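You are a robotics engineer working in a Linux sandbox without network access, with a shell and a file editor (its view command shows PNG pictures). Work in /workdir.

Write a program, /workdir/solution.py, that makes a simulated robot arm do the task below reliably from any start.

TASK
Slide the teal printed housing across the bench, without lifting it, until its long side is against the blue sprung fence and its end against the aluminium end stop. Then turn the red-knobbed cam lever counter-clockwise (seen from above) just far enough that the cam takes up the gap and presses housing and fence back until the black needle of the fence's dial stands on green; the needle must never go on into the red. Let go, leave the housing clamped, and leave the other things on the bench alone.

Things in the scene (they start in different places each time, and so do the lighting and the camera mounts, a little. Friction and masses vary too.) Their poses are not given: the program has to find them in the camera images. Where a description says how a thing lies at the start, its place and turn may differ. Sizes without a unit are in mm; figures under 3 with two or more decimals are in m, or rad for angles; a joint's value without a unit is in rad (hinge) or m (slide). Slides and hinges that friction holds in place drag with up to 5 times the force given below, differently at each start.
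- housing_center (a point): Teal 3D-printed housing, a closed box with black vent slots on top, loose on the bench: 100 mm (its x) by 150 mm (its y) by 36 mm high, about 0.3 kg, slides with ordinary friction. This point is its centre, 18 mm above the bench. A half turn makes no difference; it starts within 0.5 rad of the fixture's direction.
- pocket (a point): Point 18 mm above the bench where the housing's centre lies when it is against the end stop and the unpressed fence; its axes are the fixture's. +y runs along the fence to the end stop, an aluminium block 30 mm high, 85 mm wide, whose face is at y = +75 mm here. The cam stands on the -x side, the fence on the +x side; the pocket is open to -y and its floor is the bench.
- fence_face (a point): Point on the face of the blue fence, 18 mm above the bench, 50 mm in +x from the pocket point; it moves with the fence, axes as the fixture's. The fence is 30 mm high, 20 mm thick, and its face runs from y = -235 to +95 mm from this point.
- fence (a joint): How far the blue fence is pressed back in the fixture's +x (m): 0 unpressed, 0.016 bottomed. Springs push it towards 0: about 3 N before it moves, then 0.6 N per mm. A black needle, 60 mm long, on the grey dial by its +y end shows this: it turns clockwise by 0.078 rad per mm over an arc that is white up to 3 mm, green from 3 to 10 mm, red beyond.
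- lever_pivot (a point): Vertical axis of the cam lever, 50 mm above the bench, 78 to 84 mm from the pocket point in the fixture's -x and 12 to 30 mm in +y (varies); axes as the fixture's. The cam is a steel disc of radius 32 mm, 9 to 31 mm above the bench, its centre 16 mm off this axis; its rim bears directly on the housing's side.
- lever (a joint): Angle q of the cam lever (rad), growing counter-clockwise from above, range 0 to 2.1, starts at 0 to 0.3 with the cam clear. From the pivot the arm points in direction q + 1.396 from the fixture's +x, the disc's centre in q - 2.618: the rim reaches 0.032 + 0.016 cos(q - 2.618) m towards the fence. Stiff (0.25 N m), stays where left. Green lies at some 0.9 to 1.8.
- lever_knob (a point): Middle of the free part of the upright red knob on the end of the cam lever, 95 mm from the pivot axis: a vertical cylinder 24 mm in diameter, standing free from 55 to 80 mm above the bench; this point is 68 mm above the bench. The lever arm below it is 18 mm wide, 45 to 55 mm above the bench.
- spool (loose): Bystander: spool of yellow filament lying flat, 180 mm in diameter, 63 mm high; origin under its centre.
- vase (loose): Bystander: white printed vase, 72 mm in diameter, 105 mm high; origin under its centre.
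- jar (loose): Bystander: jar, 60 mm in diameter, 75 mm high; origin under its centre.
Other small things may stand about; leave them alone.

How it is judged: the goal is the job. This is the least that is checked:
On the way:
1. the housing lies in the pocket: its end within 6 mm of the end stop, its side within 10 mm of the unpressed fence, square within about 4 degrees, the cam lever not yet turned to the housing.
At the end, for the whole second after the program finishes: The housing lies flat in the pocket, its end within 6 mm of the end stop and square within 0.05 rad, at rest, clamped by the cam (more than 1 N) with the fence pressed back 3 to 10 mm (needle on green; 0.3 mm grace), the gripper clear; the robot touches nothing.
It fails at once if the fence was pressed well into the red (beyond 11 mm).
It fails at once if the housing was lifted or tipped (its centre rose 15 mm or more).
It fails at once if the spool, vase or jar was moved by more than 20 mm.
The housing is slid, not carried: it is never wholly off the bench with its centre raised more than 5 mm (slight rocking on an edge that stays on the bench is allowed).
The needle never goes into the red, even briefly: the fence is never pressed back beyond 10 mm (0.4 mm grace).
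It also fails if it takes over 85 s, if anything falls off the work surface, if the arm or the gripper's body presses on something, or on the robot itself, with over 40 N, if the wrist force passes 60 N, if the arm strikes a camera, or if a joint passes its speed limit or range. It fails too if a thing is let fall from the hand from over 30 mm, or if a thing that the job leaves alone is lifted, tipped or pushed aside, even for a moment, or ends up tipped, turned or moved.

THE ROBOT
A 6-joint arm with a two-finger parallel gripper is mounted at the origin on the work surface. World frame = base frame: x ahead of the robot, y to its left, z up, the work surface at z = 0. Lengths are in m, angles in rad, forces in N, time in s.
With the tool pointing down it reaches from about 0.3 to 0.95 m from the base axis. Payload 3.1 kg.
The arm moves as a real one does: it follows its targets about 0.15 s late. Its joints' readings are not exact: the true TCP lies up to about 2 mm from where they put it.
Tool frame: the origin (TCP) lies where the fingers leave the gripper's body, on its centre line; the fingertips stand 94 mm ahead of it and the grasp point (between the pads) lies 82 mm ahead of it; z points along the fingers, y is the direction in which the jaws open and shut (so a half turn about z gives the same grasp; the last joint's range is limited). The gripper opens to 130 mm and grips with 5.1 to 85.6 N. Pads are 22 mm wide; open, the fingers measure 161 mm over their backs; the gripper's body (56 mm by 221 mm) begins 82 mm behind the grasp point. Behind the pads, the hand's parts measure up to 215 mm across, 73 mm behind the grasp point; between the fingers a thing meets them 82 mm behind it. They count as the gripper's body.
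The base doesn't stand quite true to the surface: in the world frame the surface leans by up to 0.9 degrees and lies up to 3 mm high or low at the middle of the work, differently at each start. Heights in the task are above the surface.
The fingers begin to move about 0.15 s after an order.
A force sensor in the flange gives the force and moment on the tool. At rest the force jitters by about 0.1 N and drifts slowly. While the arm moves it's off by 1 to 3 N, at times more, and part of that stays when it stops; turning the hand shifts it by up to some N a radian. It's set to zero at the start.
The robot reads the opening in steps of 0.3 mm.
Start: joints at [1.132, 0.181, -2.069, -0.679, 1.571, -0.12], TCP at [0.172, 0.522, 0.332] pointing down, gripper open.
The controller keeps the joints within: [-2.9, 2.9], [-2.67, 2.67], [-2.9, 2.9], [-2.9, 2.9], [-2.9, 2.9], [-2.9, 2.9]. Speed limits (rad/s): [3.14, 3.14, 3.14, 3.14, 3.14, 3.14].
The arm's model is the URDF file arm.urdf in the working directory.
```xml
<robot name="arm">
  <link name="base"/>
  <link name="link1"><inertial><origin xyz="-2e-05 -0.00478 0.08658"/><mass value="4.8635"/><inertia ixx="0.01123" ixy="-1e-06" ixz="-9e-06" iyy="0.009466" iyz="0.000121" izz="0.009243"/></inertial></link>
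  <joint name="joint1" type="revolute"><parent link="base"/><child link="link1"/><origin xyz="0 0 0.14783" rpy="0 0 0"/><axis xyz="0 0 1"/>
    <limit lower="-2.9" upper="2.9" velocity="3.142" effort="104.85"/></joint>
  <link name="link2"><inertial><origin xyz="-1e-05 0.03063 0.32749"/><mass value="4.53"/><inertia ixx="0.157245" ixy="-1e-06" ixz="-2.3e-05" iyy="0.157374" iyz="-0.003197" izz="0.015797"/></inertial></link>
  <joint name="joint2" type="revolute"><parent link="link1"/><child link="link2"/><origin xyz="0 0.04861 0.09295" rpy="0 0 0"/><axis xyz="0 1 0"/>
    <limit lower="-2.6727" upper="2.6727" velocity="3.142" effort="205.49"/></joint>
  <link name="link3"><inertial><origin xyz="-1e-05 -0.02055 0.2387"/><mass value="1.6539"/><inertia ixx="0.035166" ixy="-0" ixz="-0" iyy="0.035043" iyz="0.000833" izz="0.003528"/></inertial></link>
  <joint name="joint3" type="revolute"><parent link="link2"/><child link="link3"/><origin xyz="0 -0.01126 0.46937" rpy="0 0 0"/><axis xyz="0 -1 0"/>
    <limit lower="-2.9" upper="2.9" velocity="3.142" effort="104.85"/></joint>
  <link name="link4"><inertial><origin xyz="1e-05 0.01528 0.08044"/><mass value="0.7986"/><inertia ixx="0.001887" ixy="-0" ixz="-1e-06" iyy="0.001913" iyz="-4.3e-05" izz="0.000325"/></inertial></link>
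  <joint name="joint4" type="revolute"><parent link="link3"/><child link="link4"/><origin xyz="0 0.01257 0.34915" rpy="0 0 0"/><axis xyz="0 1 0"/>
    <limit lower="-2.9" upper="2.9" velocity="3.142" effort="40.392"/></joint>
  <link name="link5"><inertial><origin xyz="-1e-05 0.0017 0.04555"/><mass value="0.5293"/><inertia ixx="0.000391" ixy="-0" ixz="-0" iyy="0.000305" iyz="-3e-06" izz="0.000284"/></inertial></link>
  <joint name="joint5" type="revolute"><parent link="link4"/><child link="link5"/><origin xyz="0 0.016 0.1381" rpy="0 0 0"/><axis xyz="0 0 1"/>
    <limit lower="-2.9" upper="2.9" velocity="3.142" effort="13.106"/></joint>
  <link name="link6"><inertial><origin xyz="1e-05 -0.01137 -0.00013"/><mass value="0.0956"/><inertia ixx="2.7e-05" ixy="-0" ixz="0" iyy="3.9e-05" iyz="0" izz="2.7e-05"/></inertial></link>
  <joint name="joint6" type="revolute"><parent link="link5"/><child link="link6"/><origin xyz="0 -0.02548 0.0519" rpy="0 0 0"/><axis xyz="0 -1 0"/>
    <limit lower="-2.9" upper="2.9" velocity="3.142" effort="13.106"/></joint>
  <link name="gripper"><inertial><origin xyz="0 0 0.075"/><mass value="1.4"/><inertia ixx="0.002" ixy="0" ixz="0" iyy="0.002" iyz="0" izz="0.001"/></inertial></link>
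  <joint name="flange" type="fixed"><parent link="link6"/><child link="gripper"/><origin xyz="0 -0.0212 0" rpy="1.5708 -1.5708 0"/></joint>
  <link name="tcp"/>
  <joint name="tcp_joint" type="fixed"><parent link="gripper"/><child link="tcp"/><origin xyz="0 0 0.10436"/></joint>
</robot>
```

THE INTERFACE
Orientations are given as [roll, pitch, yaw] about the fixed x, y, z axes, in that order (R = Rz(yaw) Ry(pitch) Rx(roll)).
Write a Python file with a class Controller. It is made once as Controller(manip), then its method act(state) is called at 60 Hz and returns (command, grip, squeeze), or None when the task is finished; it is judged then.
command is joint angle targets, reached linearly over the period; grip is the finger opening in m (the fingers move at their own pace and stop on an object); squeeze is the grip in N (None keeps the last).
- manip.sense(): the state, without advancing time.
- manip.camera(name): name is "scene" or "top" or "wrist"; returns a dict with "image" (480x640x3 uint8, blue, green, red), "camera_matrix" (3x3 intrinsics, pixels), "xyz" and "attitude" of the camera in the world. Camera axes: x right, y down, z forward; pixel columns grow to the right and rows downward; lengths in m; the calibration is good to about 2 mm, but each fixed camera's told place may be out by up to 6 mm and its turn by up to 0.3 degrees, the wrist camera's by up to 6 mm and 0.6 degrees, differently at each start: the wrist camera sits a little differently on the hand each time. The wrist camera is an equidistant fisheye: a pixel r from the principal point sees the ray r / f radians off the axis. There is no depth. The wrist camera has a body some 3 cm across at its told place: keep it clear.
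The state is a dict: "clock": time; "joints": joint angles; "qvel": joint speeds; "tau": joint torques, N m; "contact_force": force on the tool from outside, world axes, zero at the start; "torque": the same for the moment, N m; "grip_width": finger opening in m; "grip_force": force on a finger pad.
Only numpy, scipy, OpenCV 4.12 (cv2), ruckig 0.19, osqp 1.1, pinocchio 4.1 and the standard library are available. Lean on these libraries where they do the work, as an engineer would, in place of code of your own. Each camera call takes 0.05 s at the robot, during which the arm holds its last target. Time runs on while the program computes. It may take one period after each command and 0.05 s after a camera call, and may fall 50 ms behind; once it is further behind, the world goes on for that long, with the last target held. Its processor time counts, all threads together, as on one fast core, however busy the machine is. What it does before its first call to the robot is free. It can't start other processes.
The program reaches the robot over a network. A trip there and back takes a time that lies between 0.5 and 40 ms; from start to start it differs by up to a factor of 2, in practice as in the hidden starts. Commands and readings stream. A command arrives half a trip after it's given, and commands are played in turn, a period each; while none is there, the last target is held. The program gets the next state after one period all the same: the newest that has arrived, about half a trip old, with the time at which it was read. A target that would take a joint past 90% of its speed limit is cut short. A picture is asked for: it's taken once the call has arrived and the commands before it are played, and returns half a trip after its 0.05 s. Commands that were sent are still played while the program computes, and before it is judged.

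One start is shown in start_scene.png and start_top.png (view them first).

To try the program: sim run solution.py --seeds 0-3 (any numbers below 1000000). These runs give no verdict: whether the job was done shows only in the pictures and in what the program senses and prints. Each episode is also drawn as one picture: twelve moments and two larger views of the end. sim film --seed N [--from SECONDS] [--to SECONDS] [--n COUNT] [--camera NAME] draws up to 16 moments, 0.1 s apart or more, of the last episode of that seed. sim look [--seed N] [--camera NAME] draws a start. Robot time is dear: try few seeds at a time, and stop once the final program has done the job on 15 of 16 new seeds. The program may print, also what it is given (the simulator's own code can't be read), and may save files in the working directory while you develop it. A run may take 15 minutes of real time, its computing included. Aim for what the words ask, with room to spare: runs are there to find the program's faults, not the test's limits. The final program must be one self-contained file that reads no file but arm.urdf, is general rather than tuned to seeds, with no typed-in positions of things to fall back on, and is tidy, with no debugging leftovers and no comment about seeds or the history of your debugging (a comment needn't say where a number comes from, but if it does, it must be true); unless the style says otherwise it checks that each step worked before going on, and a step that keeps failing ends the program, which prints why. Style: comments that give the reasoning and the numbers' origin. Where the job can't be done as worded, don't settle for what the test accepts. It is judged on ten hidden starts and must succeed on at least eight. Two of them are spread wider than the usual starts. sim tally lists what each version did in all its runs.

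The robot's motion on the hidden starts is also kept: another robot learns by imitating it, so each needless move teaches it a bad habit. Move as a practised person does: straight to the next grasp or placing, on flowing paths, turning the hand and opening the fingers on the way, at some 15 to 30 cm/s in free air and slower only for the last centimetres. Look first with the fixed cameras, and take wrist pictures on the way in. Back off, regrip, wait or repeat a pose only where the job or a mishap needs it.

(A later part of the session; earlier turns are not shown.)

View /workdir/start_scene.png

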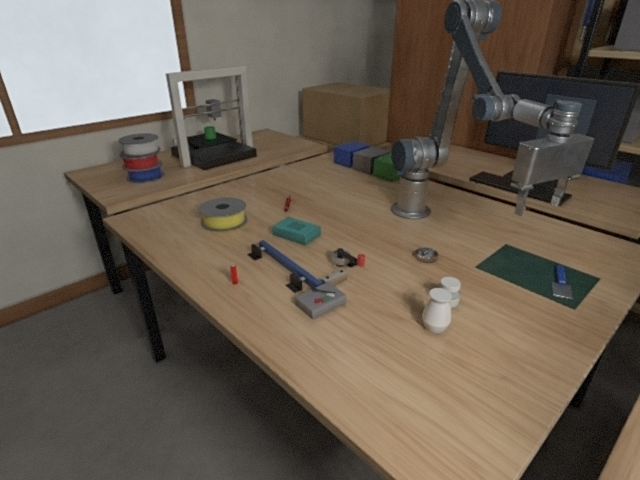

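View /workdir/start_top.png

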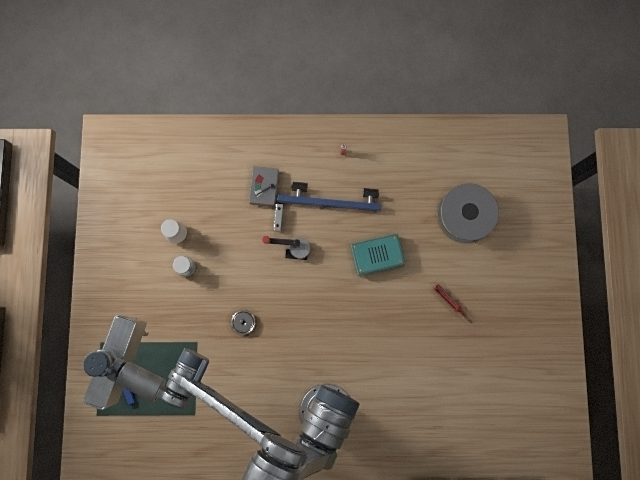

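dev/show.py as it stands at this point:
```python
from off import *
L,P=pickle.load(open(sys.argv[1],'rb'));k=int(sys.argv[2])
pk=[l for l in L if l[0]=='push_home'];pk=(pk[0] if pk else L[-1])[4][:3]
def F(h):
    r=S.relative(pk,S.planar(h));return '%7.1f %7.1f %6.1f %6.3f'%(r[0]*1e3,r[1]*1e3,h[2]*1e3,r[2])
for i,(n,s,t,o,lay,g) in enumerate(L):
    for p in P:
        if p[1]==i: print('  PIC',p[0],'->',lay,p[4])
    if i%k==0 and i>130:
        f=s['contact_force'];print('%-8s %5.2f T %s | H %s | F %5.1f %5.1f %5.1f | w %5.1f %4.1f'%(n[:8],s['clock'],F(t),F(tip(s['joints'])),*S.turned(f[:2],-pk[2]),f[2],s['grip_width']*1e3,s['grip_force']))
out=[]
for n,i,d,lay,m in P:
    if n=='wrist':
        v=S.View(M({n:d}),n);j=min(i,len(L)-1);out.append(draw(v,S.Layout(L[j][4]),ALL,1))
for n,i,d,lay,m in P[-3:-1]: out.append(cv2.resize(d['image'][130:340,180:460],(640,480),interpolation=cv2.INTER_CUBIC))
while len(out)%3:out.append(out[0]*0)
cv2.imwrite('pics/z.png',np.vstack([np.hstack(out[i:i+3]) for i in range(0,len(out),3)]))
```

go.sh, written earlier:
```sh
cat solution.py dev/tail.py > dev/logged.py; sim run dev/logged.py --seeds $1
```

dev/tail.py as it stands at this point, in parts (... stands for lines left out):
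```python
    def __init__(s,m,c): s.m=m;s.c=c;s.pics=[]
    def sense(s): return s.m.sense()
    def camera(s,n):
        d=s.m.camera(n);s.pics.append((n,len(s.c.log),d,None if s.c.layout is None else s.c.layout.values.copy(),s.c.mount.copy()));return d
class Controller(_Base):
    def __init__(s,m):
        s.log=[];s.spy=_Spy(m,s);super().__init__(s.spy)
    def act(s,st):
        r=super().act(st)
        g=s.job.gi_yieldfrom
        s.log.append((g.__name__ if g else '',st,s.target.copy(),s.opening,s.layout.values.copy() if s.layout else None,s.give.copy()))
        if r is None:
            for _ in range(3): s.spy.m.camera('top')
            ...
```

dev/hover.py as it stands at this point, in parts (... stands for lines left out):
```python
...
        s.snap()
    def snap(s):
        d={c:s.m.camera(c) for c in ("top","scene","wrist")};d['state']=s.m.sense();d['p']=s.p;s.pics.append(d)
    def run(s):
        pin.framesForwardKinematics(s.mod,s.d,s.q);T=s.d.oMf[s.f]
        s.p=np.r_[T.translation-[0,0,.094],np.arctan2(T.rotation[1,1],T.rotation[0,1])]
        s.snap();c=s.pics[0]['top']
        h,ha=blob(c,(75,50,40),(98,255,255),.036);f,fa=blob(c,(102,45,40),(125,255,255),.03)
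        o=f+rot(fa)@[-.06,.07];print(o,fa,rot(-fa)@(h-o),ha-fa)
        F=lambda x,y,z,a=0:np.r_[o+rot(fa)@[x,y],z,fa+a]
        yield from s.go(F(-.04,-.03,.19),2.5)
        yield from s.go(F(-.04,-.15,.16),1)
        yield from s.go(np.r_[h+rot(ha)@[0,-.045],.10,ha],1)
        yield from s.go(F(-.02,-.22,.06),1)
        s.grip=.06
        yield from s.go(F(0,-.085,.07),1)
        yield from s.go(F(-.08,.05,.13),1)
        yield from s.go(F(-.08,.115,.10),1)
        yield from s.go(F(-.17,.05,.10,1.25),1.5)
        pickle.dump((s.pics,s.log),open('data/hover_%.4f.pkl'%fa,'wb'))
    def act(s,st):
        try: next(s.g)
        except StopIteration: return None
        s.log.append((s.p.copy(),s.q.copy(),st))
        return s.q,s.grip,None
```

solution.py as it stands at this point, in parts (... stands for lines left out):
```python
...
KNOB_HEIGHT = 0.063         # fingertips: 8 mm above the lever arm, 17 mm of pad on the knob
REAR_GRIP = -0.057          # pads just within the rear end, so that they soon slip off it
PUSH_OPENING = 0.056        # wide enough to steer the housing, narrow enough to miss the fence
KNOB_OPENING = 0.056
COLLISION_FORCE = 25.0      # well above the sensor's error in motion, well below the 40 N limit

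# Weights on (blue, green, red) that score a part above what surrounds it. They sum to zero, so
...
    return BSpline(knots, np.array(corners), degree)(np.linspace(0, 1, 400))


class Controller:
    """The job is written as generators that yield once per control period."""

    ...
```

```bash
cd /workdir; python - <<'E'
s=open('solution.py').read()
s=s[:s.index("class Controller:")]+'''def progress(length, speed, last):
    """Distance covered in each period of a jerk-limited move; `last` is (distance, speed) of a slow finish."""
    timing, motion, step = ruckig.Ruckig(1, DT), ruckig.InputParameter(1), ruckig.OutputParameter(1)
    motion.max_acceleration, motion.max_jerk = [0.7], [6.0]
    stretches = [(length, speed, 0.0)]
    if last:
        stretches = [(length, last[1], 0.0)]
        if length > last[0] + 0.02:     # otherwise there is no room to speed up and slow down again
            stretches.insert(0, (length - last[0], speed, last[1]))
    for end, top_speed, end_speed in stretches:
        motion.target_position, motion.target_velocity, motion.max_velocity = [end], [end_speed], [top_speed]
        working = True
        while working:
            working = timing.update(motion, step) == ruckig.Result.Working
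            step.pass_to_input(motion)
            yield step.new_position[0]


class Controller:
    """The job is written as generators that yield once per control period."""

    def __init__(self, manip):
        self.manip = manip
        self.arm = Arm()
        self.state = manip.sense()
        self.joints = np.array(self.state["joints"])
        self.target = self.arm.hand(self.joints)
        self.opening, self.squeeze = FULL_OPENING, HOUSING_SQUEEZE
        self.forces = deque(maxlen=4)
        self.unloaded = np.zeros(3)     # the force reading just before the fingers last closed
        self.give = np.zeros(4)         # offset from the path under way, by force or by sight
        self.mount_error = 0.0          # the wrist camera's, along the jaws
        self.layout, self.dials = None, {}
        self.seated_at = None           # the housing's centre when it was felt to meet the end stop
        self.job = self.run()

    def act(self, state):
        self.state = state
        self.forces.append(np.asarray(state["contact_force"]))
        try:
            next(self.job)
        except StopIteration:
            return None
        self.joints = self.arm.joints(self.target, self.joints)
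        return self.joints, self.opening, self.squeeze

    # ------------------------------------------------------------ sensing

    @property
    def hand(self):
        return self.arm.hand(np.asarray(self.state["joints"]))

    @property
    def force(self):
        """Median of the last readings, which drops brief spikes."""
        return np.median(self.forces, axis=0)

    @property
    def forward(self):
        """The direction along the fence towards the end stop."""
        return direction(self.layout.pocket[2] + np.pi / 2)

    def above_bench(self, pose, height):
        # The bench's nominal height and the wrist camera's measure of it are about equally
        # uncertain (some 3 mm), so their mean is used.
        return at_height(pose, height + self.layout.bench[0] / 2)

    def refine(self, spread, rounds):
        """Fit the layout to a new wrist picture."""
        view = View(self.manip, "wrist")
        view.origin[:2] += self.mount_error * direction(self.hand[3])
        return fit(view, self.layout, spread, rounds)

    # ------------------------------------------------------------ motion

    def travel(self, path, speed, last=None):
        """Move the target along a path, offset by `give`, yielding the distance left each period."""
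        # A radian of turn counts as 0.1 m, about the distance from the hand's axis to its ends.
        lengths = np.r_[0, np.cumsum(np.linalg.norm(np.diff(path, axis=0) * (1, 1, 1, 0.1), axis=1))]
        self.give = np.zeros(4)
        for done in progress(lengths[-1], speed, last):
            self.target = np.array([np.interp(done, lengths, axis) for axis in path.T]) + self.give
            yield lengths[-1] - done

    def guarded(self, path, speed, last=None):
        """The same, but stopping where the hand is if it runs into something."""
        for left in self.travel(path, speed, last):
            force = np.linalg.norm(self.force)
            if force > COLLISION_FORCE:
                self.target = self.hand
                raise Failure(f"the hand met an unexpected force of {force:.0f} N")
            yield left

    def approach(self, path, speed, last, look_at, look):
        """Follow a path, call `look` for a better goal `look_at` before its end, and veer onto that."""
        correction = None
        for left in self.guarded(path, speed, last):
            if correction is None and left < look_at:
                correction = look() - path[-1]
            if correction is not None:
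                # Done within 60% of the way left, before the fingers come down beside anything.
                self.give = correction * smoothstep((1 - left / look_at) / 0.6)
            yield

    def wait_for(self, condition, timeout):
        for _ in range(round(timeout / DT)):
            if condition():
                return True
            yield
        return False

    def close_on(self, width, squeeze, name):
        self.opening, self.squeeze = width - 0.012, squeeze
        yield from self.wait_for(lambda: self.state["grip_width"] < width + 0.020, 0.6)
        self.unloaded = self.force
        if not (yield from self.wait_for(lambda: self.holds(width), 1.0)):
            raise Failure(f"the fingers stopped at {self.state['grip_width'] * 1000:.0f} mm, not on the {name}")
        self.target[2] = self.hand[2]   # or the arm would press on towards the height it had not reached

    def holds(self, width):
        return abs(self.state["grip_width"] - width) < 0.003 and self.state["grip_force"] > 0.6 * self.squeeze

    def release(self, room):
        """Open by `room`, and wait until the pads have come away."""
        width = self.state["grip_width"]
        self.opening = min(width + room, FULL_OPENING)
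        yield from self.wait_for(lambda: self.state["grip_width"] > min(width + 0.003, FULL_OPENING - 0.001), 1.0)

    def withdraw(self):
        """Let go and rise until the fingertips are 35 mm above the knob, the fixture's highest part."""
        if self.state["grip_force"] > 0.6 * self.squeeze:
            yield from self.release(0.024 if self.state["grip_width"] < KNOB_OPENING else 0.010)
        clear = at_height(planar(self.target), KNOB_TOP + 0.035)
        if clear[2] > self.target[2]:
            yield from self.travel(curve(self.target, clear), 0.2)

    # ------------------------------------------------------------ the job

    def run(self):
        try:
            for step in (self.look, self.fetch_housing, self.seat_and_grip_knob):
                yield from self.twice(step)
            yield from self.clamp()
        except Failure as failure:
            print(f"Stopped: {failure}.")
        yield from self.withdraw()

    def twice(self, step):
        try:
            yield from step()
        except Failure as failure:
            print(f"Trying again: {failure}.")
            yield from self.withdraw()
            yield from step()

    def look(self):
        top, scene = View(self.manip, "top"), View(self.manip, "scene")
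        self.layout = survey(top)
        self.grip_along = choose_grip(top, self.layout)
        self.dials = {"top": Dial(top, self.layout.pocket), "scene": Dial(scene, self.layout.pocket)}
        yield

    def fetch_housing(self):
        yield from self.grip_housing()
        yield from self.slide_to_fence()

    def seat_and_grip_knob(self):
        if self.seated_at is None:
            yield from self.get_behind_housing()
            yield from self.push_home()
        yield from self.grip_knob()

    def beside_housing(self, along):
        """Hand at sliding height on the housing's centre line, square to it."""
        return self.above_bench(compose(self.layout.housing_in_world(), [0, along, 0]), SLIDE_HEIGHT)

    def grip_housing(self):
        def look():
            parts = (HOUSING, FENCE)
            spread = (0.012, 0.012, 0.02, 0.005, 0.002, 0.002, 0.02, 0, 0, 0)
            layout, (on_housing, _) = self.refine(spread, [(parts, 0.022), (parts, 0.006), (parts, 0.003)])
            if on_housing < 25:
                raise Failure("the wrist camera does not show the housing where it was expected")
            self.layout = layout
            return self.beside_housing(self.grip_along)

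        # The fingertips cross the bench at about 0.2 m, far above the vase, the tallest thing (0.105 m),
        # and curve down onto the housing.
        self.opening = FULL_OPENING
        goal = self.beside_housing(self.grip_along)
        crossing = at_height(planar(goal + 0.25 * (self.target - goal)), 0.20)
        path = curve(self.target, crossing, goal + (0, 0, 0.16, 0), goal + (0, 0, 0.08, 0), goal)
        yield from self.approach(path, AIR_SPEED, (0.09, 0.13), 0.090, look)
        yield from self.close_on(2 * HALF_WIDTH, HOUSING_SQUEEZE, "housing")

    def slide_to_fence(self):
        parts = (HOUSING, FENCE)
        spread = (0.004, 0, 0.01, 0.003, 0.006, 0.002, 0.03, 0, 0, 0)
        layout, (on_housing, _) = self.refine(spread, [(parts, 0.010), (parts, 0.003)])
        if on_housing < 15:
            raise Failure("the wrist camera does not show the housing in the hand")
        # The jaws have centred the housing, so any offset seen along them is the camera's own.
        hand = planar(self.hand)
        offset = relative(layout.housing_in_world(), hand)[0]
        self.mount_error += offset
        layout.pocket[:2] += offset * direction(hand[2])
        self.layout = layout
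        held = relative(hand, layout.housing_in_world())

        # Stop with 10 mm for the finger to open and to err beside the fence, and with the nose turned
        # in to about 6 mm from it and still 45 mm short of the cam, which leaves a gap of at least 7 mm.
        yaw = -0.10
        parked = np.array([-FINGER_THICK - 0.010 - held[1] * np.sin(yaw), -0.130, yaw])
        goal = compose(compose(layout.pocket, parked), relative(held, np.zeros(3)))
        for _ in self.guarded(curve(self.target, at_height(goal, self.target[2])), 0.15):
            # Lean on the bench with 4 N, more than the sensor errs by, so that the housing follows
            # the bench's slope instead of being carried.
            self.give[2] += YIELDING * (self.force[2] - self.unloaded[2] - 4.0) * DT
            layout.housing[:] = relative(layout.pocket, compose(planar(self.target), held))
            yield
        if not self.holds(2 * HALF_WIDTH):
            raise Failure("the housing slipped from the fingers")
        yield from self.release(0.010)

    def get_behind_housing(self):
        behind = self.beside_housing(PUSHING - 0.010)   # 10 mm allows for the wrist camera's error
        corners = [self.target, behind]
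        if self.target[2] > HOUSING_TOP:    # a second try comes from above
            self.opening = PUSH_OPENING
            corners[1:1] = [at_height(planar(behind), z) for z in (self.target[2], KNOB_TOP)]
        for left in self.guarded(curve(*corners), 0.15):
            if left < 0.002:    # the fingers answer as late as the arm does
                self.opening = PUSH_OPENING
            yield
        if not (yield from self.wait_for(lambda: self.state["grip_width"] < 2 * HALF_WIDTH - 0.005, 1.0)):
            raise Failure("the fingers did not come free of the housing's rear end")

    def push_home(self):
        def pose(x, y, yaw):
            return self.above_bench(compose(self.layout.pocket, [x, y, yaw]), SLIDE_HEIGHT)

        # Two fingers on the rear end steer the housing. They go 3 mm past the pocket's centre line,
        # which holds it to the fence but could not take the needle beyond white. The end stop is felt
        # for from 10 mm before to 12 mm after its expected place.
        x, y, yaw = relative(self.layout.pocket, planar(self.target))
        way, early, late = PUSHING - y, 0.010, 0.012
        path = curve(self.target, pose(x + 0.003, y + 0.18 * way, yaw), pose(0.003, y + 0.6 * way, 0),
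                     pose(0.003, y + 0.75 * way, 0), pose(0.003, PUSHING + late, 0))
        recent = deque([-self.force[:2] @ self.forward], maxlen=30)
        blocked = False
        for _ in self.guarded(path, 0.13, last=(early + late, 0.022)):
            push = -self.force[:2] @ self.forward
            blocked = push > np.median(recent) + 6.0    # sliding takes about 2 N
            if blocked:
                break
            recent.append(push)
            yield

        # The target runs ahead of the hand; taking it back ends the pressing.
        hand = planar(self.hand)
        self.target[:2] += self.forward * ((hand[:2] - self.target[:2]) @ self.forward)
        housing = compose(hand, [0, -PUSHING, 0])
        self.layout.housing[:] = relative(self.layout.pocket, housing)
        if not blocked:
            raise Failure("the end stop was not felt")
        if self.layout.housing[1] < -0.015:
            raise Failure("the housing jammed before the end stop")
        self.seated_at = housing[:2]

    def on_knob(self, angle, twist):
        """Hand on the knob, its jaws closing along the knob's travel but for `twist`."""
        pose = compose(self.layout.lever_frame(angle), [ARM_LENGTH, 0, twist - np.pi / 2])
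        return self.above_bench(pose, KNOB_HEIGHT)

    def grip_knob(self):
        def look():
            self.inspect_pocket()
            return self.on_knob(self.layout.lever[2], twist)

        # The hand turns with the knob, so it starts twisted back if the last joint would run out
        # before the furthest turn that any cam needs.
        furthest = self.on_knob(cam_angle(PIVOT_X_RANGE[0], PRESS_AIM) + 0.05, 0)
        twist = min(0.0, self.arm.joints(furthest, self.joints, 12)[5] + WRIST_LIMIT - 0.05)
        goal = self.on_knob(self.layout.lever[2], twist)
        # The fingers leave the housing backwards: rubbing up its end could lift it.
        back = planar(self.target) - np.r_[0.016 * self.forward, 0]
        path = curve(self.target, at_height(back, self.target[2]), at_height(back, 0.115),
                     goal + (0, 0, 0.080, 0), goal + (0, 0, 0.045, 0), goal)
        self.opening = KNOB_OPENING
        yield from self.approach(path, 0.24, (0.04, 0.10), 0.120, look)
        yield from self.close_on(2 * KNOB_RADIUS, KNOB_SQUEEZE, "knob")

    def inspect_pocket(self):
        """Check that the housing is seated, and measure the lever against it."""
        self.layout.housing[:] = 0
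        coarse = (SEATED_HOUSING, FENCE, KNOB)
        fine = coarse + (STOP, CAM, ARM)
        spread = (0.006, 0.008, 0.02, 0.004, 0.004, 0.004, 0.03, 0.002, 0.003, 0.04)
        layout, (on_housing, on_fence, on_knob, *_) = self.refine(
            spread, [(coarse, 0.012), (fine, 0.005), (fine, 0.0025)])
        if on_housing < 15 or on_fence < 6 or on_knob < 6:
            raise Failure("the wrist camera does not show the housing, fence and knob as expected")
        # Where the fingers felt the housing tells the camera's error along the fence.
        layout.pocket[:2] += self.forward * ((self.seated_at - layout.housing_in_world()[:2]) @ self.forward)
        self.layout = layout
        x, y, yaw = layout.housing
        if x < -0.005 or y < -0.003 or abs(yaw) > 0.035:     # half of what the job allows
            self.seated_at = None
            raise Failure(f"the housing lies {-x * 1000:.0f} mm off the fence and {-y * 1000:.0f} mm off the "
                          f"end stop, turned by {yaw:.2f} rad")

    def clamp(self):
        pivot_x = np.clip(self.layout.lever[0], *PIVOT_X_RANGE)
        aim = cam_angle(pivot_x, PRESS_AIM)
        turn = aim - self.layout.lever[2]
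        for _ in range(3):
            yield from self.swing(turn)
            press = self.read_needle()
            if PRESS_GOOD[0] < press < PRESS_GOOD[1]:
                print(f"Clamped: the needle shows {press * 1000:.1f} mm.")
                return
            turn = aim - cam_angle(pivot_x, press)
        raise Failure(f"the needle stays at {press * 1000:.1f} mm")

    def swing(self, turn):
        """Carry the gripped knob round the pivot, and let the arm catch up."""
        pivot = self.layout.lever_frame(0)
        grip = relative(pivot, planar(self.target))
        path = np.array([at_height(compose(pivot + (0, 0, part), grip), self.target[2])
                         for part in np.linspace(0, turn, 100)])
        for _ in self.guarded(path, 0.17, last=(0.03, 0.08)):
            # The lever sets the knob's radius and height, so the hand gives way in both. Sideways the
            # first 5 N are ignored: turning the hand shifts the reading by that much.
            load = self.force - self.unloaded
            outward = (self.target[:2] - pivot[:2]) / ARM_LENGTH
            pull = load[:2] @ outward
            self.give[:3] += YIELDING * np.r_[outward * (pull - np.clip(pull, -5, 5)), load[2]] * DT
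            yield
        yield from self.wait_for(lambda: np.abs(self.state["qvel"]).max() < 0.1, 0.6)
        if not self.holds(2 * KNOB_RADIUS):
            raise Failure("the knob slipped from the fingers")

    def read_needle(self):
        """The fence's travel, from two of three witnesses: both fixed cameras and the cam's geometry.

        A single false reading could otherwise send the lever on into the red.
        """
        readings = [dial.read(View(self.manip, name)) for name, dial in self.dials.items()]
        clear = [press for press, contrast in readings if contrast > 0.4]
        if len(clear) == 2 and np.ptp(clear) < 0.002:
            return np.mean(clear)
        likely = [press for press in clear if abs(press - PRESS_AIM) < 0.0025]
        if not likely:
            raise Failure("the needle cannot be read with confidence")
        return min(likely, key=lambda press: abs(press - PRESS_AIM))
'''
s=s.replace("self.seated_at = None           #","self.grip_along = REAR_GRIP\n        self.seated_at = None           #")
s=s.replace('''KNOB_OPENING = 0.056
''','''PUSHING = -HALF_LENGTH - PAD_HALF   # the hand, from the housing's centre, with its fingers on the rear end
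KNOB_OPENING = 0.056        # 16 mm to either side of the knob
HOUSING_SQUEEZE = 14.0      # ample for steering 0.3 kg, light enough to slip before the bench is pressed hard
KNOB_SQUEEZE = 30.0         # twice the 13 N that the stiffest lever (1.25 N m) takes at the knob
YIELDING = 0.001            # m/s per N; slow enough to be stable with the arm's 0.15 s lag
''')
s=s.replace("COLLISION_FORCE = 25.0      # well above the sensor's error in motion, well below the 40 N limit","COLLISION_FORCE = 30.0      # above the stiffest lever plus the sensor's error, below the 40 N limit")
open('solution.py','w').write(s)

t=open('dev/tail.py').read()
t=t.replace("m.copy(),s.c.mount.copy()","m.copy()").replace("s.c.mount.copy()","s.c.mount_error")
t=t.replace("g=s.job.gi_yieldfrom\n","g=s.job.gi_yieldfrom\n        while g is not None and g.__name__ in('twice','fetch_housing','seat_and_grip_knob') and g.gi_yieldfrom: g=g.gi_yieldfrom\n")
t+='''
    def run(s):
        yield from super().run()
        print('done at',s.state['clock'])
        if TRUTH:
            g=s.above_bench(compose(s.layout.pocket,[.02,0,0]),.125)
            yield from s.travel(curve(s.target,g),.28)
            for _ in range(12): yield
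    def inspect_pocket(s):
        e=s.layout.housing.copy()
        try: super().inspect_pocket()
        finally: print('felt',np.round(e*1e3,1),'seen',np.round(s.layout.values[3:]*1e3,1),'mount',round(s.mount_error*1e3,1),'along',s.grip_along)
TRUTH=True
_r=Dial.read
def _read(s,v):
    r=_r(s,v);print('needle %.1f contrast %.2f'%(r[0]*1e3,r[1]));return r
Dial.read=_read
_f=fit
def fit(*a):
    r=_f(*a);print('fit',r[1],end='; ');return r
'''
t=t.replace("g=s.job.gi_yieldfrom\n        while g is not None and g.__name__ in(","g=s.job.gi_yieldfrom\n        while g is not None and g.__name__ in('run',")
open('dev/tail.py','w').write(t)
E
sh dev/go.sh 1; python dev/show.py $(ls -t data/run*|head -1) 5 | tail -n +22
```

View /workdir/pics/z.png

```text
seed 1: ran (17.72 s)
  peaks (forces smoothed over 0.04 s; joint_speed as a share of its limit): {'wrist_N': 10.46, 'joint_speed': 0.46}
  printed:
    fit [63, 55, 14, 21, 20]; fit [68, 27]; fit [49, 14]; fit [47, 27, 14, 14, 16, 9]; felt [ 3.2  2.9 -1.4] seen [ -2.9   0.3  -0.3  -0.8 -82.6  18.9 274.2] mount 2.9 along -0.057
    needle 5.8 contrast 0.70
    needle 6.7 contrast 0.85
    Clamped: the needle shows 6.3 mm.
    done at 14.5583
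    data/run_1.9159.pkl
seed 1 drawn, picture: /workdir/pics/film_13_1.png
1 run
grip_hou  3.92 T   -71.1  -286.2   97.2  0.042 | H   -76.8  -282.2  112.2  0.037 | F   1.7   1.7  -1.7 | w 129.9  0.0
grip_hou  4.01 T   -70.5  -290.6   86.2  0.043 | H   -74.4  -285.2  105.5  0.039 | F   1.9   2.8   0.4 | w 129.9  0.0
grip_hou  4.09 T   -70.1  -297.2   74.8  0.043 | H   -72.3  -287.8   96.6  0.042 | F   2.3   2.3   0.1 | w 129.9  0.0
grip_hou  4.17 T   -69.7  -303.1   63.4  0.043 | H   -70.3  -290.9   85.8  0.045 | F   2.4   2.2   0.6 | w 129.9  0.0
grip_hou  4.26 T   -69.5  -305.6   52.4  0.044 | H   -68.9  -295.4   74.6  0.047 | F   2.4   1.2   0.6 | w 129.9  0.0
grip_hou  4.34 T   -69.5  -305.9   41.5  0.044 | H   -69.3  -301.1   63.3  0.045 | F   2.4   2.1   0.2 | w 129.9  0.0
grip_hou  4.42 T   -69.5  -306.0   30.7  0.044 | H   -70.4  -305.3   52.2  0.043 | F   1.9   1.0   0.6 | w 129.9  0.0
grip_hou  4.51 T   -69.5  -306.0   21.1  0.044 | H   -69.5  -306.7   41.8  0.043 | F   2.2   2.2   0.1 | w 129.9  0.0
grip_hou  4.59 T   -69.5  -306.0   15.6  0.044 | H   -68.6  -307.5   31.9  0.044 | F   2.1   1.5   0.5 | w 129.9  0.0
grip_hou  4.67 T   -69.5  -306.0   14.3  0.044 | H   -68.9  -307.1   23.0  0.044 | F   2.3   1.5  -0.8 | w 129.9  0.0
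grip_hou  4.76 T   -69.5  -306.0   14.3  0.044 | H   -69.3  -306.6   17.6  0.044 | F   2.4   1.8  -0.1 | w 129.9  0.0
grip_hou  4.84 T   -69.5  -306.0   14.3  0.044 | H   -69.2  -306.6   15.7  0.044 | F   2.6   1.9   0.4 | w 129.9  0.0
grip_hou  4.92 T   -69.5  -306.0   14.3  0.044 | H   -69.2  -306.5   15.1  0.044 | F   2.1   1.9   0.4 | w 125.2  0.0
grip_hou  5.01 T   -69.5  -306.0   14.3  0.044 | H   -69.1  -306.4   14.9  0.043 | F   5.3  -2.8  -4.4 | w 104.7  3.5
  PIC wrist -> [ 0.6115  0.0185  0.1789 -0.0021 -0.0715 -0.2484  0.035  -0.0813  0.0197  0.2775] 0.0
slide_to  5.15 T   -69.3  -305.7   14.8  0.043 | H   -68.8  -306.1   14.9  0.040 | F   3.1   2.2   1.8 | w 100.0 14.0
slide_to  5.23 T   -68.2  -302.9   14.5  0.040 | H   -68.8  -306.1   14.9  0.040 | F   3.6   2.3   2.0 | w 100.0 14.0
slide_to  5.32 T   -65.1  -295.8   14.3  0.032 | H   -68.9  -306.0   14.9  0.040 | F   2.4   0.5   3.8 | w 100.0 14.0
slide_to  5.40 T   -60.6  -285.2   14.3  0.020 | H   -67.9  -303.6   14.9  0.035 | F  -0.1  -2.0   7.6 | w 100.0 14.0
slide_to  5.48 T   -55.8  -273.8   14.5  0.007 | H   -64.6  -296.9   14.8  0.026 | F   0.4  -1.2   8.0 | w 100.0 14.0
slide_to  5.57 T   -50.9  -262.3   14.8 -0.006 | H   -60.4  -287.2   14.8  0.015 | F   2.1  -1.1   8.4 | w 100.0 14.0
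slide_to  5.65 T   -46.0  -250.9   15.1 -0.019 | H   -55.8  -276.1   14.7  0.003 | F   1.3  -0.7   5.9 | w 100.0 14.0
slide_to  5.73 T   -41.2  -239.5   15.3 -0.032 | H   -51.0  -264.6   14.7 -0.009 | F   0.7   0.2   6.6 | w 100.0 14.0
slide_to  5.82 T   -36.3  -228.0   15.4 -0.045 | H   -46.3  -253.0   14.7 -0.022 | F   0.6  -0.4   5.0 | w 100.0 14.0
slide_to  5.90 T   -31.5  -216.6   15.5 -0.058 | H   -41.5  -241.4   14.7 -0.035 | F   0.3   0.0   5.0 | w 100.0 14.0
slide_to  5.98 T   -26.6  -205.2   15.5 -0.071 | H   -36.7  -229.8   14.6 -0.048 | F  -0.6  -1.1   4.5 | w 100.0 14.0
slide_to  6.07 T   -22.4  -195.2   15.5 -0.082 | H   -31.9  -218.3   14.6 -0.061 | F   1.3  -1.0   5.2 | w 100.0 14.0
slide_to  6.15 T   -19.8  -189.2   15.6 -0.089 | H   -27.2  -207.2   14.5 -0.073 | F   1.2   0.2   4.4 | w 100.0 14.0
slide_to  6.23 T   -19.0  -187.4   15.6 -0.091 | H   -23.4  -198.0   14.5 -0.082 | F   1.4   1.0   4.0 | w 100.0 14.0
slide_to  6.32 T   -19.0  -187.3   15.6 -0.091 | H   -21.1  -191.9   14.5 -0.087 | F   1.1   0.6   2.7 | w 100.0 14.0
slide_to  6.40 T   -19.0  -187.3   15.6 -0.091 | H   -20.1  -188.8   14.5 -0.090 | F   1.1   0.7   2.4 | w 100.0 14.0
slide_to  6.48 T   -19.0  -187.3   15.6 -0.091 | H   -20.0  -187.9   14.4 -0.091 | F   2.1   0.6  -0.1 | w 102.2  0.0
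get_behi  6.57 T   -19.1  -187.9   15.5 -0.091 | H   -19.7  -187.0   14.4 -0.091 | F   2.3   1.7  -0.3 | w 108.6  0.0
get_behi  6.65 T   -19.4  -191.8   15.5 -0.092 | H   -19.4  -186.6   14.6 -0.091 | F   2.2   1.5   0.1 | w 109.8  0.0
get_behi  6.73 T   -20.3  -200.2   15.3 -0.094 | H   -19.5  -186.7   14.6 -0.090 | F   1.7   1.3   0.1 | w 110.0  0.0
get_behi  6.82 T   -21.3  -210.6   15.2 -0.097 | H   -18.8  -189.2   15.4 -0.088 | F   1.5   2.9  -1.4 | w 110.0  0.0
get_behi  6.90 T   -22.3  -219.7   15.0 -0.099 | H   -19.1  -198.6   16.6 -0.091 | F   2.2   2.0  -0.3 | w 110.0  0.0
get_behi  6.98 T   -22.7  -224.5   14.9 -0.100 | H   -20.4  -209.2   16.5 -0.095 | F   1.8   1.6  -0.1 | w 110.0  0.0
get_behi  7.07 T   -22.8  -225.5   14.9 -0.100 | H   -22.5  -219.4   16.0 -0.101 | F   1.7   0.5   0.1 | w 110.0  0.0
get_behi  7.15 T   -22.8  -225.5   14.9 -0.100 | H   -23.8  -225.1   15.6 -0.102 | F   1.9   2.0   0.1 | w 107.8  0.0
push_hom  7.23 T   -22.8  -225.5   14.9 -0.100 | H   -23.8  -226.3   15.3 -0.102 | F   1.7   1.2  -0.1 | w  89.0  0.0
push_hom  7.32 T   -22.6  -223.9   14.9 -0.100 | H   -23.6  -226.3   15.1 -0.101 | F   1.5   1.6   0.5 | w  66.1  0.0
push_hom  7.40 T   -21.8  -218.2   14.9 -0.099 | H   -23.5  -226.2   15.1 -0.101 | F   1.5   1.1   0.2 | w  57.7  0.0
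push_hom  7.48 T   -19.8  -208.6   14.9 -0.094 | H   -22.5  -224.3   15.0 -0.101 | F   1.9   0.6   0.9 | w  56.3  0.0
push_hom  7.57 T   -17.2  -198.2   14.9 -0.085 | H   -21.6  -217.7   13.8 -0.099 | F   1.1   0.5  -0.3 | w  56.0  0.0
push_hom  7.65 T   -14.2  -187.8   14.9 -0.074 | H   -19.9  -208.7   13.4 -0.090 | F  -0.1  -2.2  -0.3 | w  56.0  0.4
push_hom  7.73 T   -11.0  -177.5   14.9 -0.061 | H   -17.3  -198.2   13.5 -0.079 | F   1.2   0.2  -0.2 | w  56.0  0.4
push_hom  7.82 T    -7.7  -167.3   14.9 -0.047 | H   -14.2  -187.6   13.9 -0.069 | F   0.8   0.7   0.4 | w  56.0  0.4
push_hom  7.90 T    -4.5  -157.1   14.9 -0.033 | H   -10.8  -177.1   14.3 -0.057 | F   1.3   0.7  -0.6 | w  56.0  0.4
push_hom  7.98 T    -1.5  -146.7   14.9 -0.020 | H    -7.5  -166.8   14.6 -0.044 | F   1.6   0.5   0.1 | w  56.0  0.4
push_hom  8.07 T     0.8  -136.2   14.9 -0.010 | H    -4.3  -156.5   14.7 -0.031 | F   1.2   1.9  -0.7 | w  56.0  0.4
push_hom  8.15 T     2.1  -125.5   14.9 -0.004 | H    -1.5  -146.2   14.8 -0.019 | F   2.2   0.3  -0.6 | w  56.0  0.4
push_hom  8.23 T     2.7  -114.7   14.9 -0.001 | H     0.6  -135.7   14.9 -0.011 | F   1.7   1.4  -1.3 | w  56.0  0.4
push_hom  8.32 T     2.9  -104.8   14.9 -0.000 | H     1.8  -125.0   14.9 -0.005 | F   1.5   0.5  -0.9 | w  56.0  0.4
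push_hom  8.40 T     3.0   -98.7   14.9 -0.000 | H     2.5  -114.6   14.9 -0.002 | F   1.6   0.5   0.1 | w  56.0  0.6
push_hom  8.48 T     3.0   -96.1   14.9 -0.000 | H     2.8  -105.7   15.0 -0.000 | F   1.7   1.1  -0.2 | w  56.0  0.5
push_hom  8.57 T     3.0   -94.3   14.9 -0.000 | H     3.2   -99.3   15.0  0.001 | F   1.0   0.9  -0.3 | w  56.0  0.5
push_hom  8.65 T     3.0   -92.5   14.9 -0.000 | H     3.3   -95.6   15.0  0.002 | F   1.0   0.9  -0.2 | w  56.0  0.5
push_hom  8.73 T     3.0   -90.6   14.9 -0.000 | H     3.3   -94.0   15.0  0.001 | F   2.5   0.9  -0.9 | w  56.0  0.4
push_hom  8.82 T     3.0   -88.8   14.9 -0.000 | H     2.9   -93.4   15.0 -0.002 | F   1.6  -1.0  -0.4 | w  56.0  0.6
push_hom  8.90 T     3.0   -87.0   14.9 -0.000 | H     2.9   -91.5   15.0 -0.001 | F   1.8   0.6  -0.1 | w  56.0  0.4
push_hom  8.98 T     3.0   -85.1   14.9 -0.000 | H     2.9   -89.5   15.0 -0.001 | F   1.9   0.9  -0.5 | w  56.0  0.5
push_hom  9.07 T     3.0   -83.3   14.9 -0.000 | H     3.0   -87.4   15.0 -0.001 | F   2.2   0.5  -0.2 | w  56.0  0.5
push_hom  9.15 T     3.0   -81.5   14.9 -0.000 | H     3.0   -85.4   15.0 -0.001 | F   2.3   0.2   0.5 | w  56.0  0.5
push_hom  9.23 T     3.0   -79.6   14.9 -0.000 | H     3.1   -83.4   15.0 -0.000 | F   2.3   0.8   0.2 | w  56.0  0.5
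push_hom  9.32 T     3.0   -77.8   14.9 -0.000 | H     3.1   -83.1   15.3 -0.001 | F   2.9  -5.7  -1.8 | w  56.0  4.0
grip_kno  9.40 T     3.0   -83.4   14.9 -0.000 | H     3.0   -83.1   15.6 -0.002 | F   2.4  -9.1  -1.7 | w  56.0  5.7
grip_kno  9.48 T     3.0   -86.3   15.7 -0.000 | H     2.9   -83.2   15.6 -0.002 | F   2.6  -4.6  -1.6 | w  56.0  3.1
grip_kno  9.57 T     2.8   -91.2   21.6 -0.001 | H     2.8   -83.2   15.4 -0.001 | F   3.6   0.1  -1.0 | w  56.0  0.8
grip_kno  9.65 T     2.0   -93.4   33.9 -0.004 | H     2.0   -83.8   16.4  0.000 | F   2.2   1.7  -1.3 | w  56.0  0.0
grip_kno  9.73 T     0.1   -91.2   50.9 -0.012 | H     2.2   -86.4   23.5  0.000 | F   2.5   1.9  -1.2 | w  56.0  0.0
grip_kno  9.82 T    -3.5   -84.2   69.0 -0.025 | H     1.3   -89.5   36.1 -0.005 | F   3.3   1.1  -0.6 | w  56.0  0.0
grip_kno  9.90 T    -8.4   -73.3   84.9 -0.045 | H     0.2   -89.3   53.0 -0.016 | F   2.6   1.0  -0.4 | w  56.0  0.0
grip_kno  9.98 T   -14.5   -59.5   97.6 -0.069 | H    -2.4   -84.0   70.7 -0.031 | F   2.6   0.7  -0.3 | w  56.0  0.0
grip_kno 10.07 T   -21.4   -43.7  107.3 -0.096 | H    -7.0   -73.7   86.1 -0.051 | F   2.9   0.6   0.2 | w  56.0  0.0
grip_kno 10.15 T   -28.9   -26.9  114.6 -0.126 | H   -12.9   -60.2   98.7 -0.074 | F   2.4   0.8   1.5 | w  56.0  0.0
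grip_kno 10.23 T   -36.5    -9.5  120.2 -0.156 | H   -19.7   -44.7  108.5 -0.101 | F   2.1   0.8   1.9 | w  56.0  0.0
grip_kno 10.32 T   -44.3     8.2  124.4 -0.187 | H   -27.0   -28.0  116.1 -0.130 | F   2.3  -0.2   0.6 | w  56.0  0.0
grip_kno 10.40 T   -52.2    26.0  127.3 -0.218 | H   -34.5   -10.7  121.8 -0.160 | F   2.2   0.7  -0.0 | w  56.0  0.0
grip_kno 10.48 T   -60.1    44.0  129.1 -0.249 | H   -42.7     7.1  125.7 -0.192 | F   2.5   0.2   1.0 | w  56.0  0.0
  PIC wrist -> [ 0.6095  0.0214  0.1819 -0.0029  0.0003 -0.0003 -0.0008 -0.0826  0.0189  0.2742] 0.002904893203215727
grip_kno 10.62 T   -68.1    62.1  129.7 -0.280 | H   -56.0    37.8  129.5 -0.239 | F   1.4   0.1  -1.0 | w  56.0  0.0
grip_kno 10.71 T   -76.8    80.7  128.4 -0.312 | H   -61.2    50.3  130.5 -0.261 | F   1.8  -0.2   1.0 | w  56.0  0.0
grip_kno 10.79 T   -85.4    98.3  123.9 -0.341 | H   -68.0    63.4  130.5 -0.290 | F   1.2   1.4   0.5 | w  56.0  0.0
grip_kno 10.88 T   -90.6   109.3  115.0 -0.359 | H   -75.7    80.6  128.6 -0.318 | F   0.7   0.3   0.8 | w  56.0  0.0
grip_kno 10.96 T   -92.5   113.4  105.8 -0.366 | H   -82.6    98.6  124.2 -0.338 | F   1.0  10.3   2.7 | w  56.0  0.0
grip_kno 11.04 T   -93.2   115.1   97.6 -0.369 | H   -87.2   108.3  117.0 -0.355 | F  -0.4   1.2   0.7 | w  56.0  0.0
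grip_kno 11.12 T   -93.6   115.9   89.3 -0.371 | H   -89.8   113.5  108.7 -0.364 | F   0.9   0.7  -0.1 | w  56.0  0.0
grip_kno 11.21 T   -93.7   116.2   81.0 -0.371 | H   -91.0   116.1  100.5 -0.369 | F   0.4   0.4   0.6 | w  56.0  0.0
grip_kno 11.29 T   -93.8   116.3   72.7 -0.371 | H   -91.5   117.3   92.2 -0.372 | F   0.8   0.6   0.3 | w  56.0  0.0
grip_kno 11.38 T   -93.8   116.4   65.4 -0.371 | H   -91.8   117.8   83.8 -0.373 | F   1.4   0.9   0.6 | w  56.0  0.0
grip_kno 11.46 T   -93.8   116.4   62.0 -0.371 | H   -91.9   118.0   75.7 -0.374 | F   0.9   0.5   0.3 | w  56.0  0.0
grip_kno 11.54 T   -93.8   116.4   61.6 -0.371 | H   -92.3   117.9   69.2 -0.374 | F   0.2   0.8  -0.2 | w  56.0  0.0
grip_kno 11.62 T   -93.8   116.4   61.6 -0.371 | H   -92.8   117.6   65.3 -0.373 | F   0.5   0.2  -0.5 | w  56.0  0.0
grip_kno 11.71 T   -93.8   116.4   61.6 -0.371 | H   -93.0   117.4   63.6 -0.373 | F   0.7   0.2  -0.2 | w  56.0  0.0
grip_kno 11.79 T   -93.8   116.4   61.6 -0.371 | H   -93.2   117.3   62.7 -0.372 | F   0.7   0.5  -0.1 | w  44.0  0.0
clamp    11.88 T   -93.8   116.4   62.4 -0.371 | H   -93.2   116.9   62.4 -0.371 | F   4.0   2.1  -1.0 | w  23.5 30.0
clamp    11.96 T   -94.5   116.3   62.5 -0.364 | H   -93.2   116.9   62.4 -0.371 | F   0.3   0.6   3.0 | w  23.5 30.0
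clamp    12.04 T   -97.8   115.9   62.7 -0.329 | H   -93.2   116.9   62.4 -0.369 | F   4.0   0.3   2.1 | w  23.5 30.0
clamp    12.12 T  -104.4   114.7   62.9 -0.259 | H   -94.4   116.8   62.4 -0.352 | F   6.3   1.1   2.0 | w  23.5 30.0
clamp    12.21 T  -113.3   112.3   63.0 -0.162 | H   -98.3   116.2   62.4 -0.310 | F   6.7   1.5   2.2 | w  23.5 30.0
clamp    12.29 T  -122.4   108.8   63.2 -0.059 | H  -104.8   114.8   62.5 -0.241 | F   7.1   1.9   1.6 | w  23.5 30.0
clamp    12.38 T  -131.1   104.4   63.3  0.044 | H  -113.0   112.3   62.6 -0.152 | F   6.8   2.1   0.1 | w  23.5 30.0
clamp    12.46 T  -139.3    99.2   63.3  0.147 | H  -121.6   108.9   62.7 -0.055 | F   7.8   3.0   0.5 | w  23.5 30.0
clamp    12.54 T  -146.9    93.1   63.4  0.249 | H  -130.0   104.4   62.8  0.046 | F   7.6   2.9  -0.3 | w  23.5 30.0
clamp    12.62 T  -153.9    86.3   63.4  0.352 | H  -138.1    99.1   62.9  0.148 | F   8.7   3.2  -1.0 | w  23.5 30.0
clamp    12.71 T  -160.1    78.8   63.4  0.454 | H  -145.5    93.0   63.0  0.250 | F   8.7   2.7  -0.1 | w  23.5 30.0
clamp    12.79 T  -164.8    71.9   63.3  0.542 | H  -152.3    86.2   63.0  0.352 | F   9.0   3.4  -0.8 | w  23.5 30.0
clamp    12.88 T  -167.6    67.0   63.3  0.602 | H  -158.0    79.1   63.1  0.448 | F  10.8   4.3  -2.5 | w  23.5 29.9
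clamp    12.96 T  -169.6    62.8   63.1  0.650 | H  -162.3    72.8   63.1  0.528 | F  11.9   5.7  -1.7 | w  23.5 29.9
clamp    13.04 T  -171.2    58.5   63.0  0.699 | H  -165.3    67.8   63.1  0.592 | F  10.7   6.3  -0.9 | w  23.5 29.9
clamp    13.12 T  -172.8    54.2   62.9  0.747 | H  -167.5    63.3   63.1  0.646 | F   9.8   6.8   1.6 | w  23.5 30.0
clamp    13.21 T  -174.2    49.8   63.0  0.795 | H  -169.4    59.0   63.1  0.697 | F   8.4   7.4   4.3 | w  23.5 30.0
clamp    13.29 T  -175.1    46.6   63.3  0.830 | H  -171.0    54.7   63.1  0.746 | F   8.2   7.8   3.1 | w  23.5 30.0
clamp    13.38 T  -175.3    45.8   63.5  0.839 | H  -172.3    50.8   63.2  0.789 | F   9.6   7.7   0.5 | w  23.5 30.0
clamp    13.46 T  -175.2    45.8   63.6  0.839 | H  -173.1    48.3   63.2  0.817 | F  11.3   7.3  -2.6 | w  23.5 29.9
clamp    13.54 T  -175.2    45.8   63.6  0.839 | H  -173.4    47.1   63.3  0.830 | F  11.8   7.3  -4.9 | w  23.5 29.9
  PIC top -> [ 0.6095  0.0214  0.1819 -0.0029  0.0003 -0.0003 -0.0008 -0.0826  0.0189  0.2742] 0.002904893203215727
  PIC scene -> [ 0.6095  0.0214  0.1819 -0.0029  0.0003 -0.0003 -0.0008 -0.0826  0.0189  0.2742] 0.002904893203215727
withdraw 13.74 T  -175.2    45.8   63.6  0.839 | H  -173.6    46.5   63.3  0.837 | F  12.1   7.1  -5.5 | w  23.5 29.9
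withdraw 13.82 T  -175.2    45.8   63.6  0.839 | H  -173.6    46.4   63.3  0.838 | F  12.0   7.4  -6.1 | w  23.5 29.9
withdraw 13.91 T  -175.2    45.8   63.7  0.839 | H  -175.3    45.4   62.8  0.840 | F   2.5   5.9  -0.2 | w  35.6  0.0
withdraw 13.99 T  -175.2    45.8   65.9  0.839 | H  -175.5    45.0   63.1  0.840 | F   3.4   6.0  -0.2 | w  45.4  0.0
withdraw 14.07 T  -175.2    45.8   72.7  0.839 | H  -176.0    45.4   63.8  0.840 | F   3.3   6.4  -0.4 | w  47.0  0.0
withdraw 14.16 T  -175.2    45.8   83.9  0.839 | H  -177.2    46.4   66.7  0.838 | F   2.8   6.5  -0.8 | w  47.3  0.0
withdraw 14.24 T  -175.2    45.8   96.5  0.839 | H  -177.3    45.4   73.8  0.837 | F   3.0   5.5  -0.4 | w  47.6  0.0
withdraw 14.32 T  -175.2    45.8  107.1  0.839 | H  -177.3    44.5   84.2  0.837 | F   2.7   6.1  -0.2 | w  47.6  0.0
withdraw 14.41 T  -175.2    45.8  113.2  0.839 | H  -176.9    44.7   95.5  0.837 | F   3.1   6.5   0.2 | w  47.6  0.0
withdraw 14.49 T  -175.2    45.8  114.9  0.839 | H  -176.6    45.2  105.0  0.839 | F   3.0   6.3   0.5 | w  47.6  0.0
travel   14.57 T  -175.2    45.8  115.0  0.839 | H  -176.3    46.6  110.7  0.840 | F   3.1   6.1   0.3 | w  47.6  0.0
travel   14.66 T  -173.8    45.5  115.1  0.833 | H  -176.3    46.2  113.2  0.840 | F   2.7   5.9  -0.2 | w  47.6  0.0
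travel   14.74 T  -168.5    44.3  115.3  0.810 | H  -175.7    46.1  114.0  0.838 | F   2.3   5.7   0.1 | w  47.6  0.0
travel   14.82 T  -158.9    42.2  115.7  0.769 | H  -172.9    45.4  115.0  0.826 | F   2.0   6.1   0.3 | w  47.6  0.0
travel   14.91 T  -144.9    39.1  116.3  0.709 | H  -166.6    43.7  116.0  0.801 | F   1.4   5.9   0.6 | w  47.6  0.0
travel   14.99 T  -126.7    35.1  117.1  0.630 | H  -156.8    41.2  116.5  0.759 | F   1.7   5.6   0.5 | w  47.6  0.0
travel   15.07 T  -106.0    30.6  118.1  0.540 | H  -142.8    37.9  117.1  0.700 | F   2.5   5.1   0.4 | w  47.6  0.0
travel   15.16 T   -85.0    26.0  119.0  0.450 | H  -125.1    33.8  118.0  0.624 | F   2.2   5.1  -0.4 | w  47.6  0.0
travel   15.24 T   -64.0    21.4  119.9  0.359 | H  -105.3    29.4  118.9  0.540 | F   2.8   4.5  -0.4 | w  47.6  0.0
travel   15.32 T   -43.0    16.8  120.8  0.269 | H   -84.8    24.8  119.8  0.451 | F   2.5   3.7  -0.8 | w  47.6  0.0
travel   15.41 T   -22.9    12.4  121.7  0.182 | H   -64.0    20.2  120.7  0.360 | F   3.3   3.2   0.7 | w  47.6  0.0
travel   15.49 T    -6.1     8.7  122.5  0.109 | H   -43.3    15.6  121.6  0.269 | F   2.6   2.7  -0.1 | w  47.6  0.0
travel   15.57 T     6.3     6.0  123.0  0.056 | H   -24.2    11.3  122.5  0.185 | F   2.0   2.6  -0.2 | w  47.6  0.0
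travel   15.66 T    14.3     4.2  123.4  0.021 | H    -8.2     7.7  123.2  0.116 | F   2.5   3.1  -0.3 | w  47.6  0.0
travel   15.74 T    18.0     3.4  123.5  0.005 | H     3.8     4.8  123.7  0.063 | F   2.7   3.0  -0.7 | w  47.6  0.0
travel   15.82 T    18.6     3.3  123.6  0.003 | H    11.6     2.7  124.0  0.028 | F   2.6   2.2  -0.4 | w  47.6  0.0
         15.91 T    18.6     3.3  123.6  0.003 | H    15.4     0.7  124.1  0.009 | F   2.4   2.4  -0.3 | w  47.6  0.0
         15.99 T    18.6     3.3  123.6  0.003 | H    16.9     0.5  124.0  0.003 | F   1.7   1.5   0.0 | w  47.6  0.0
```

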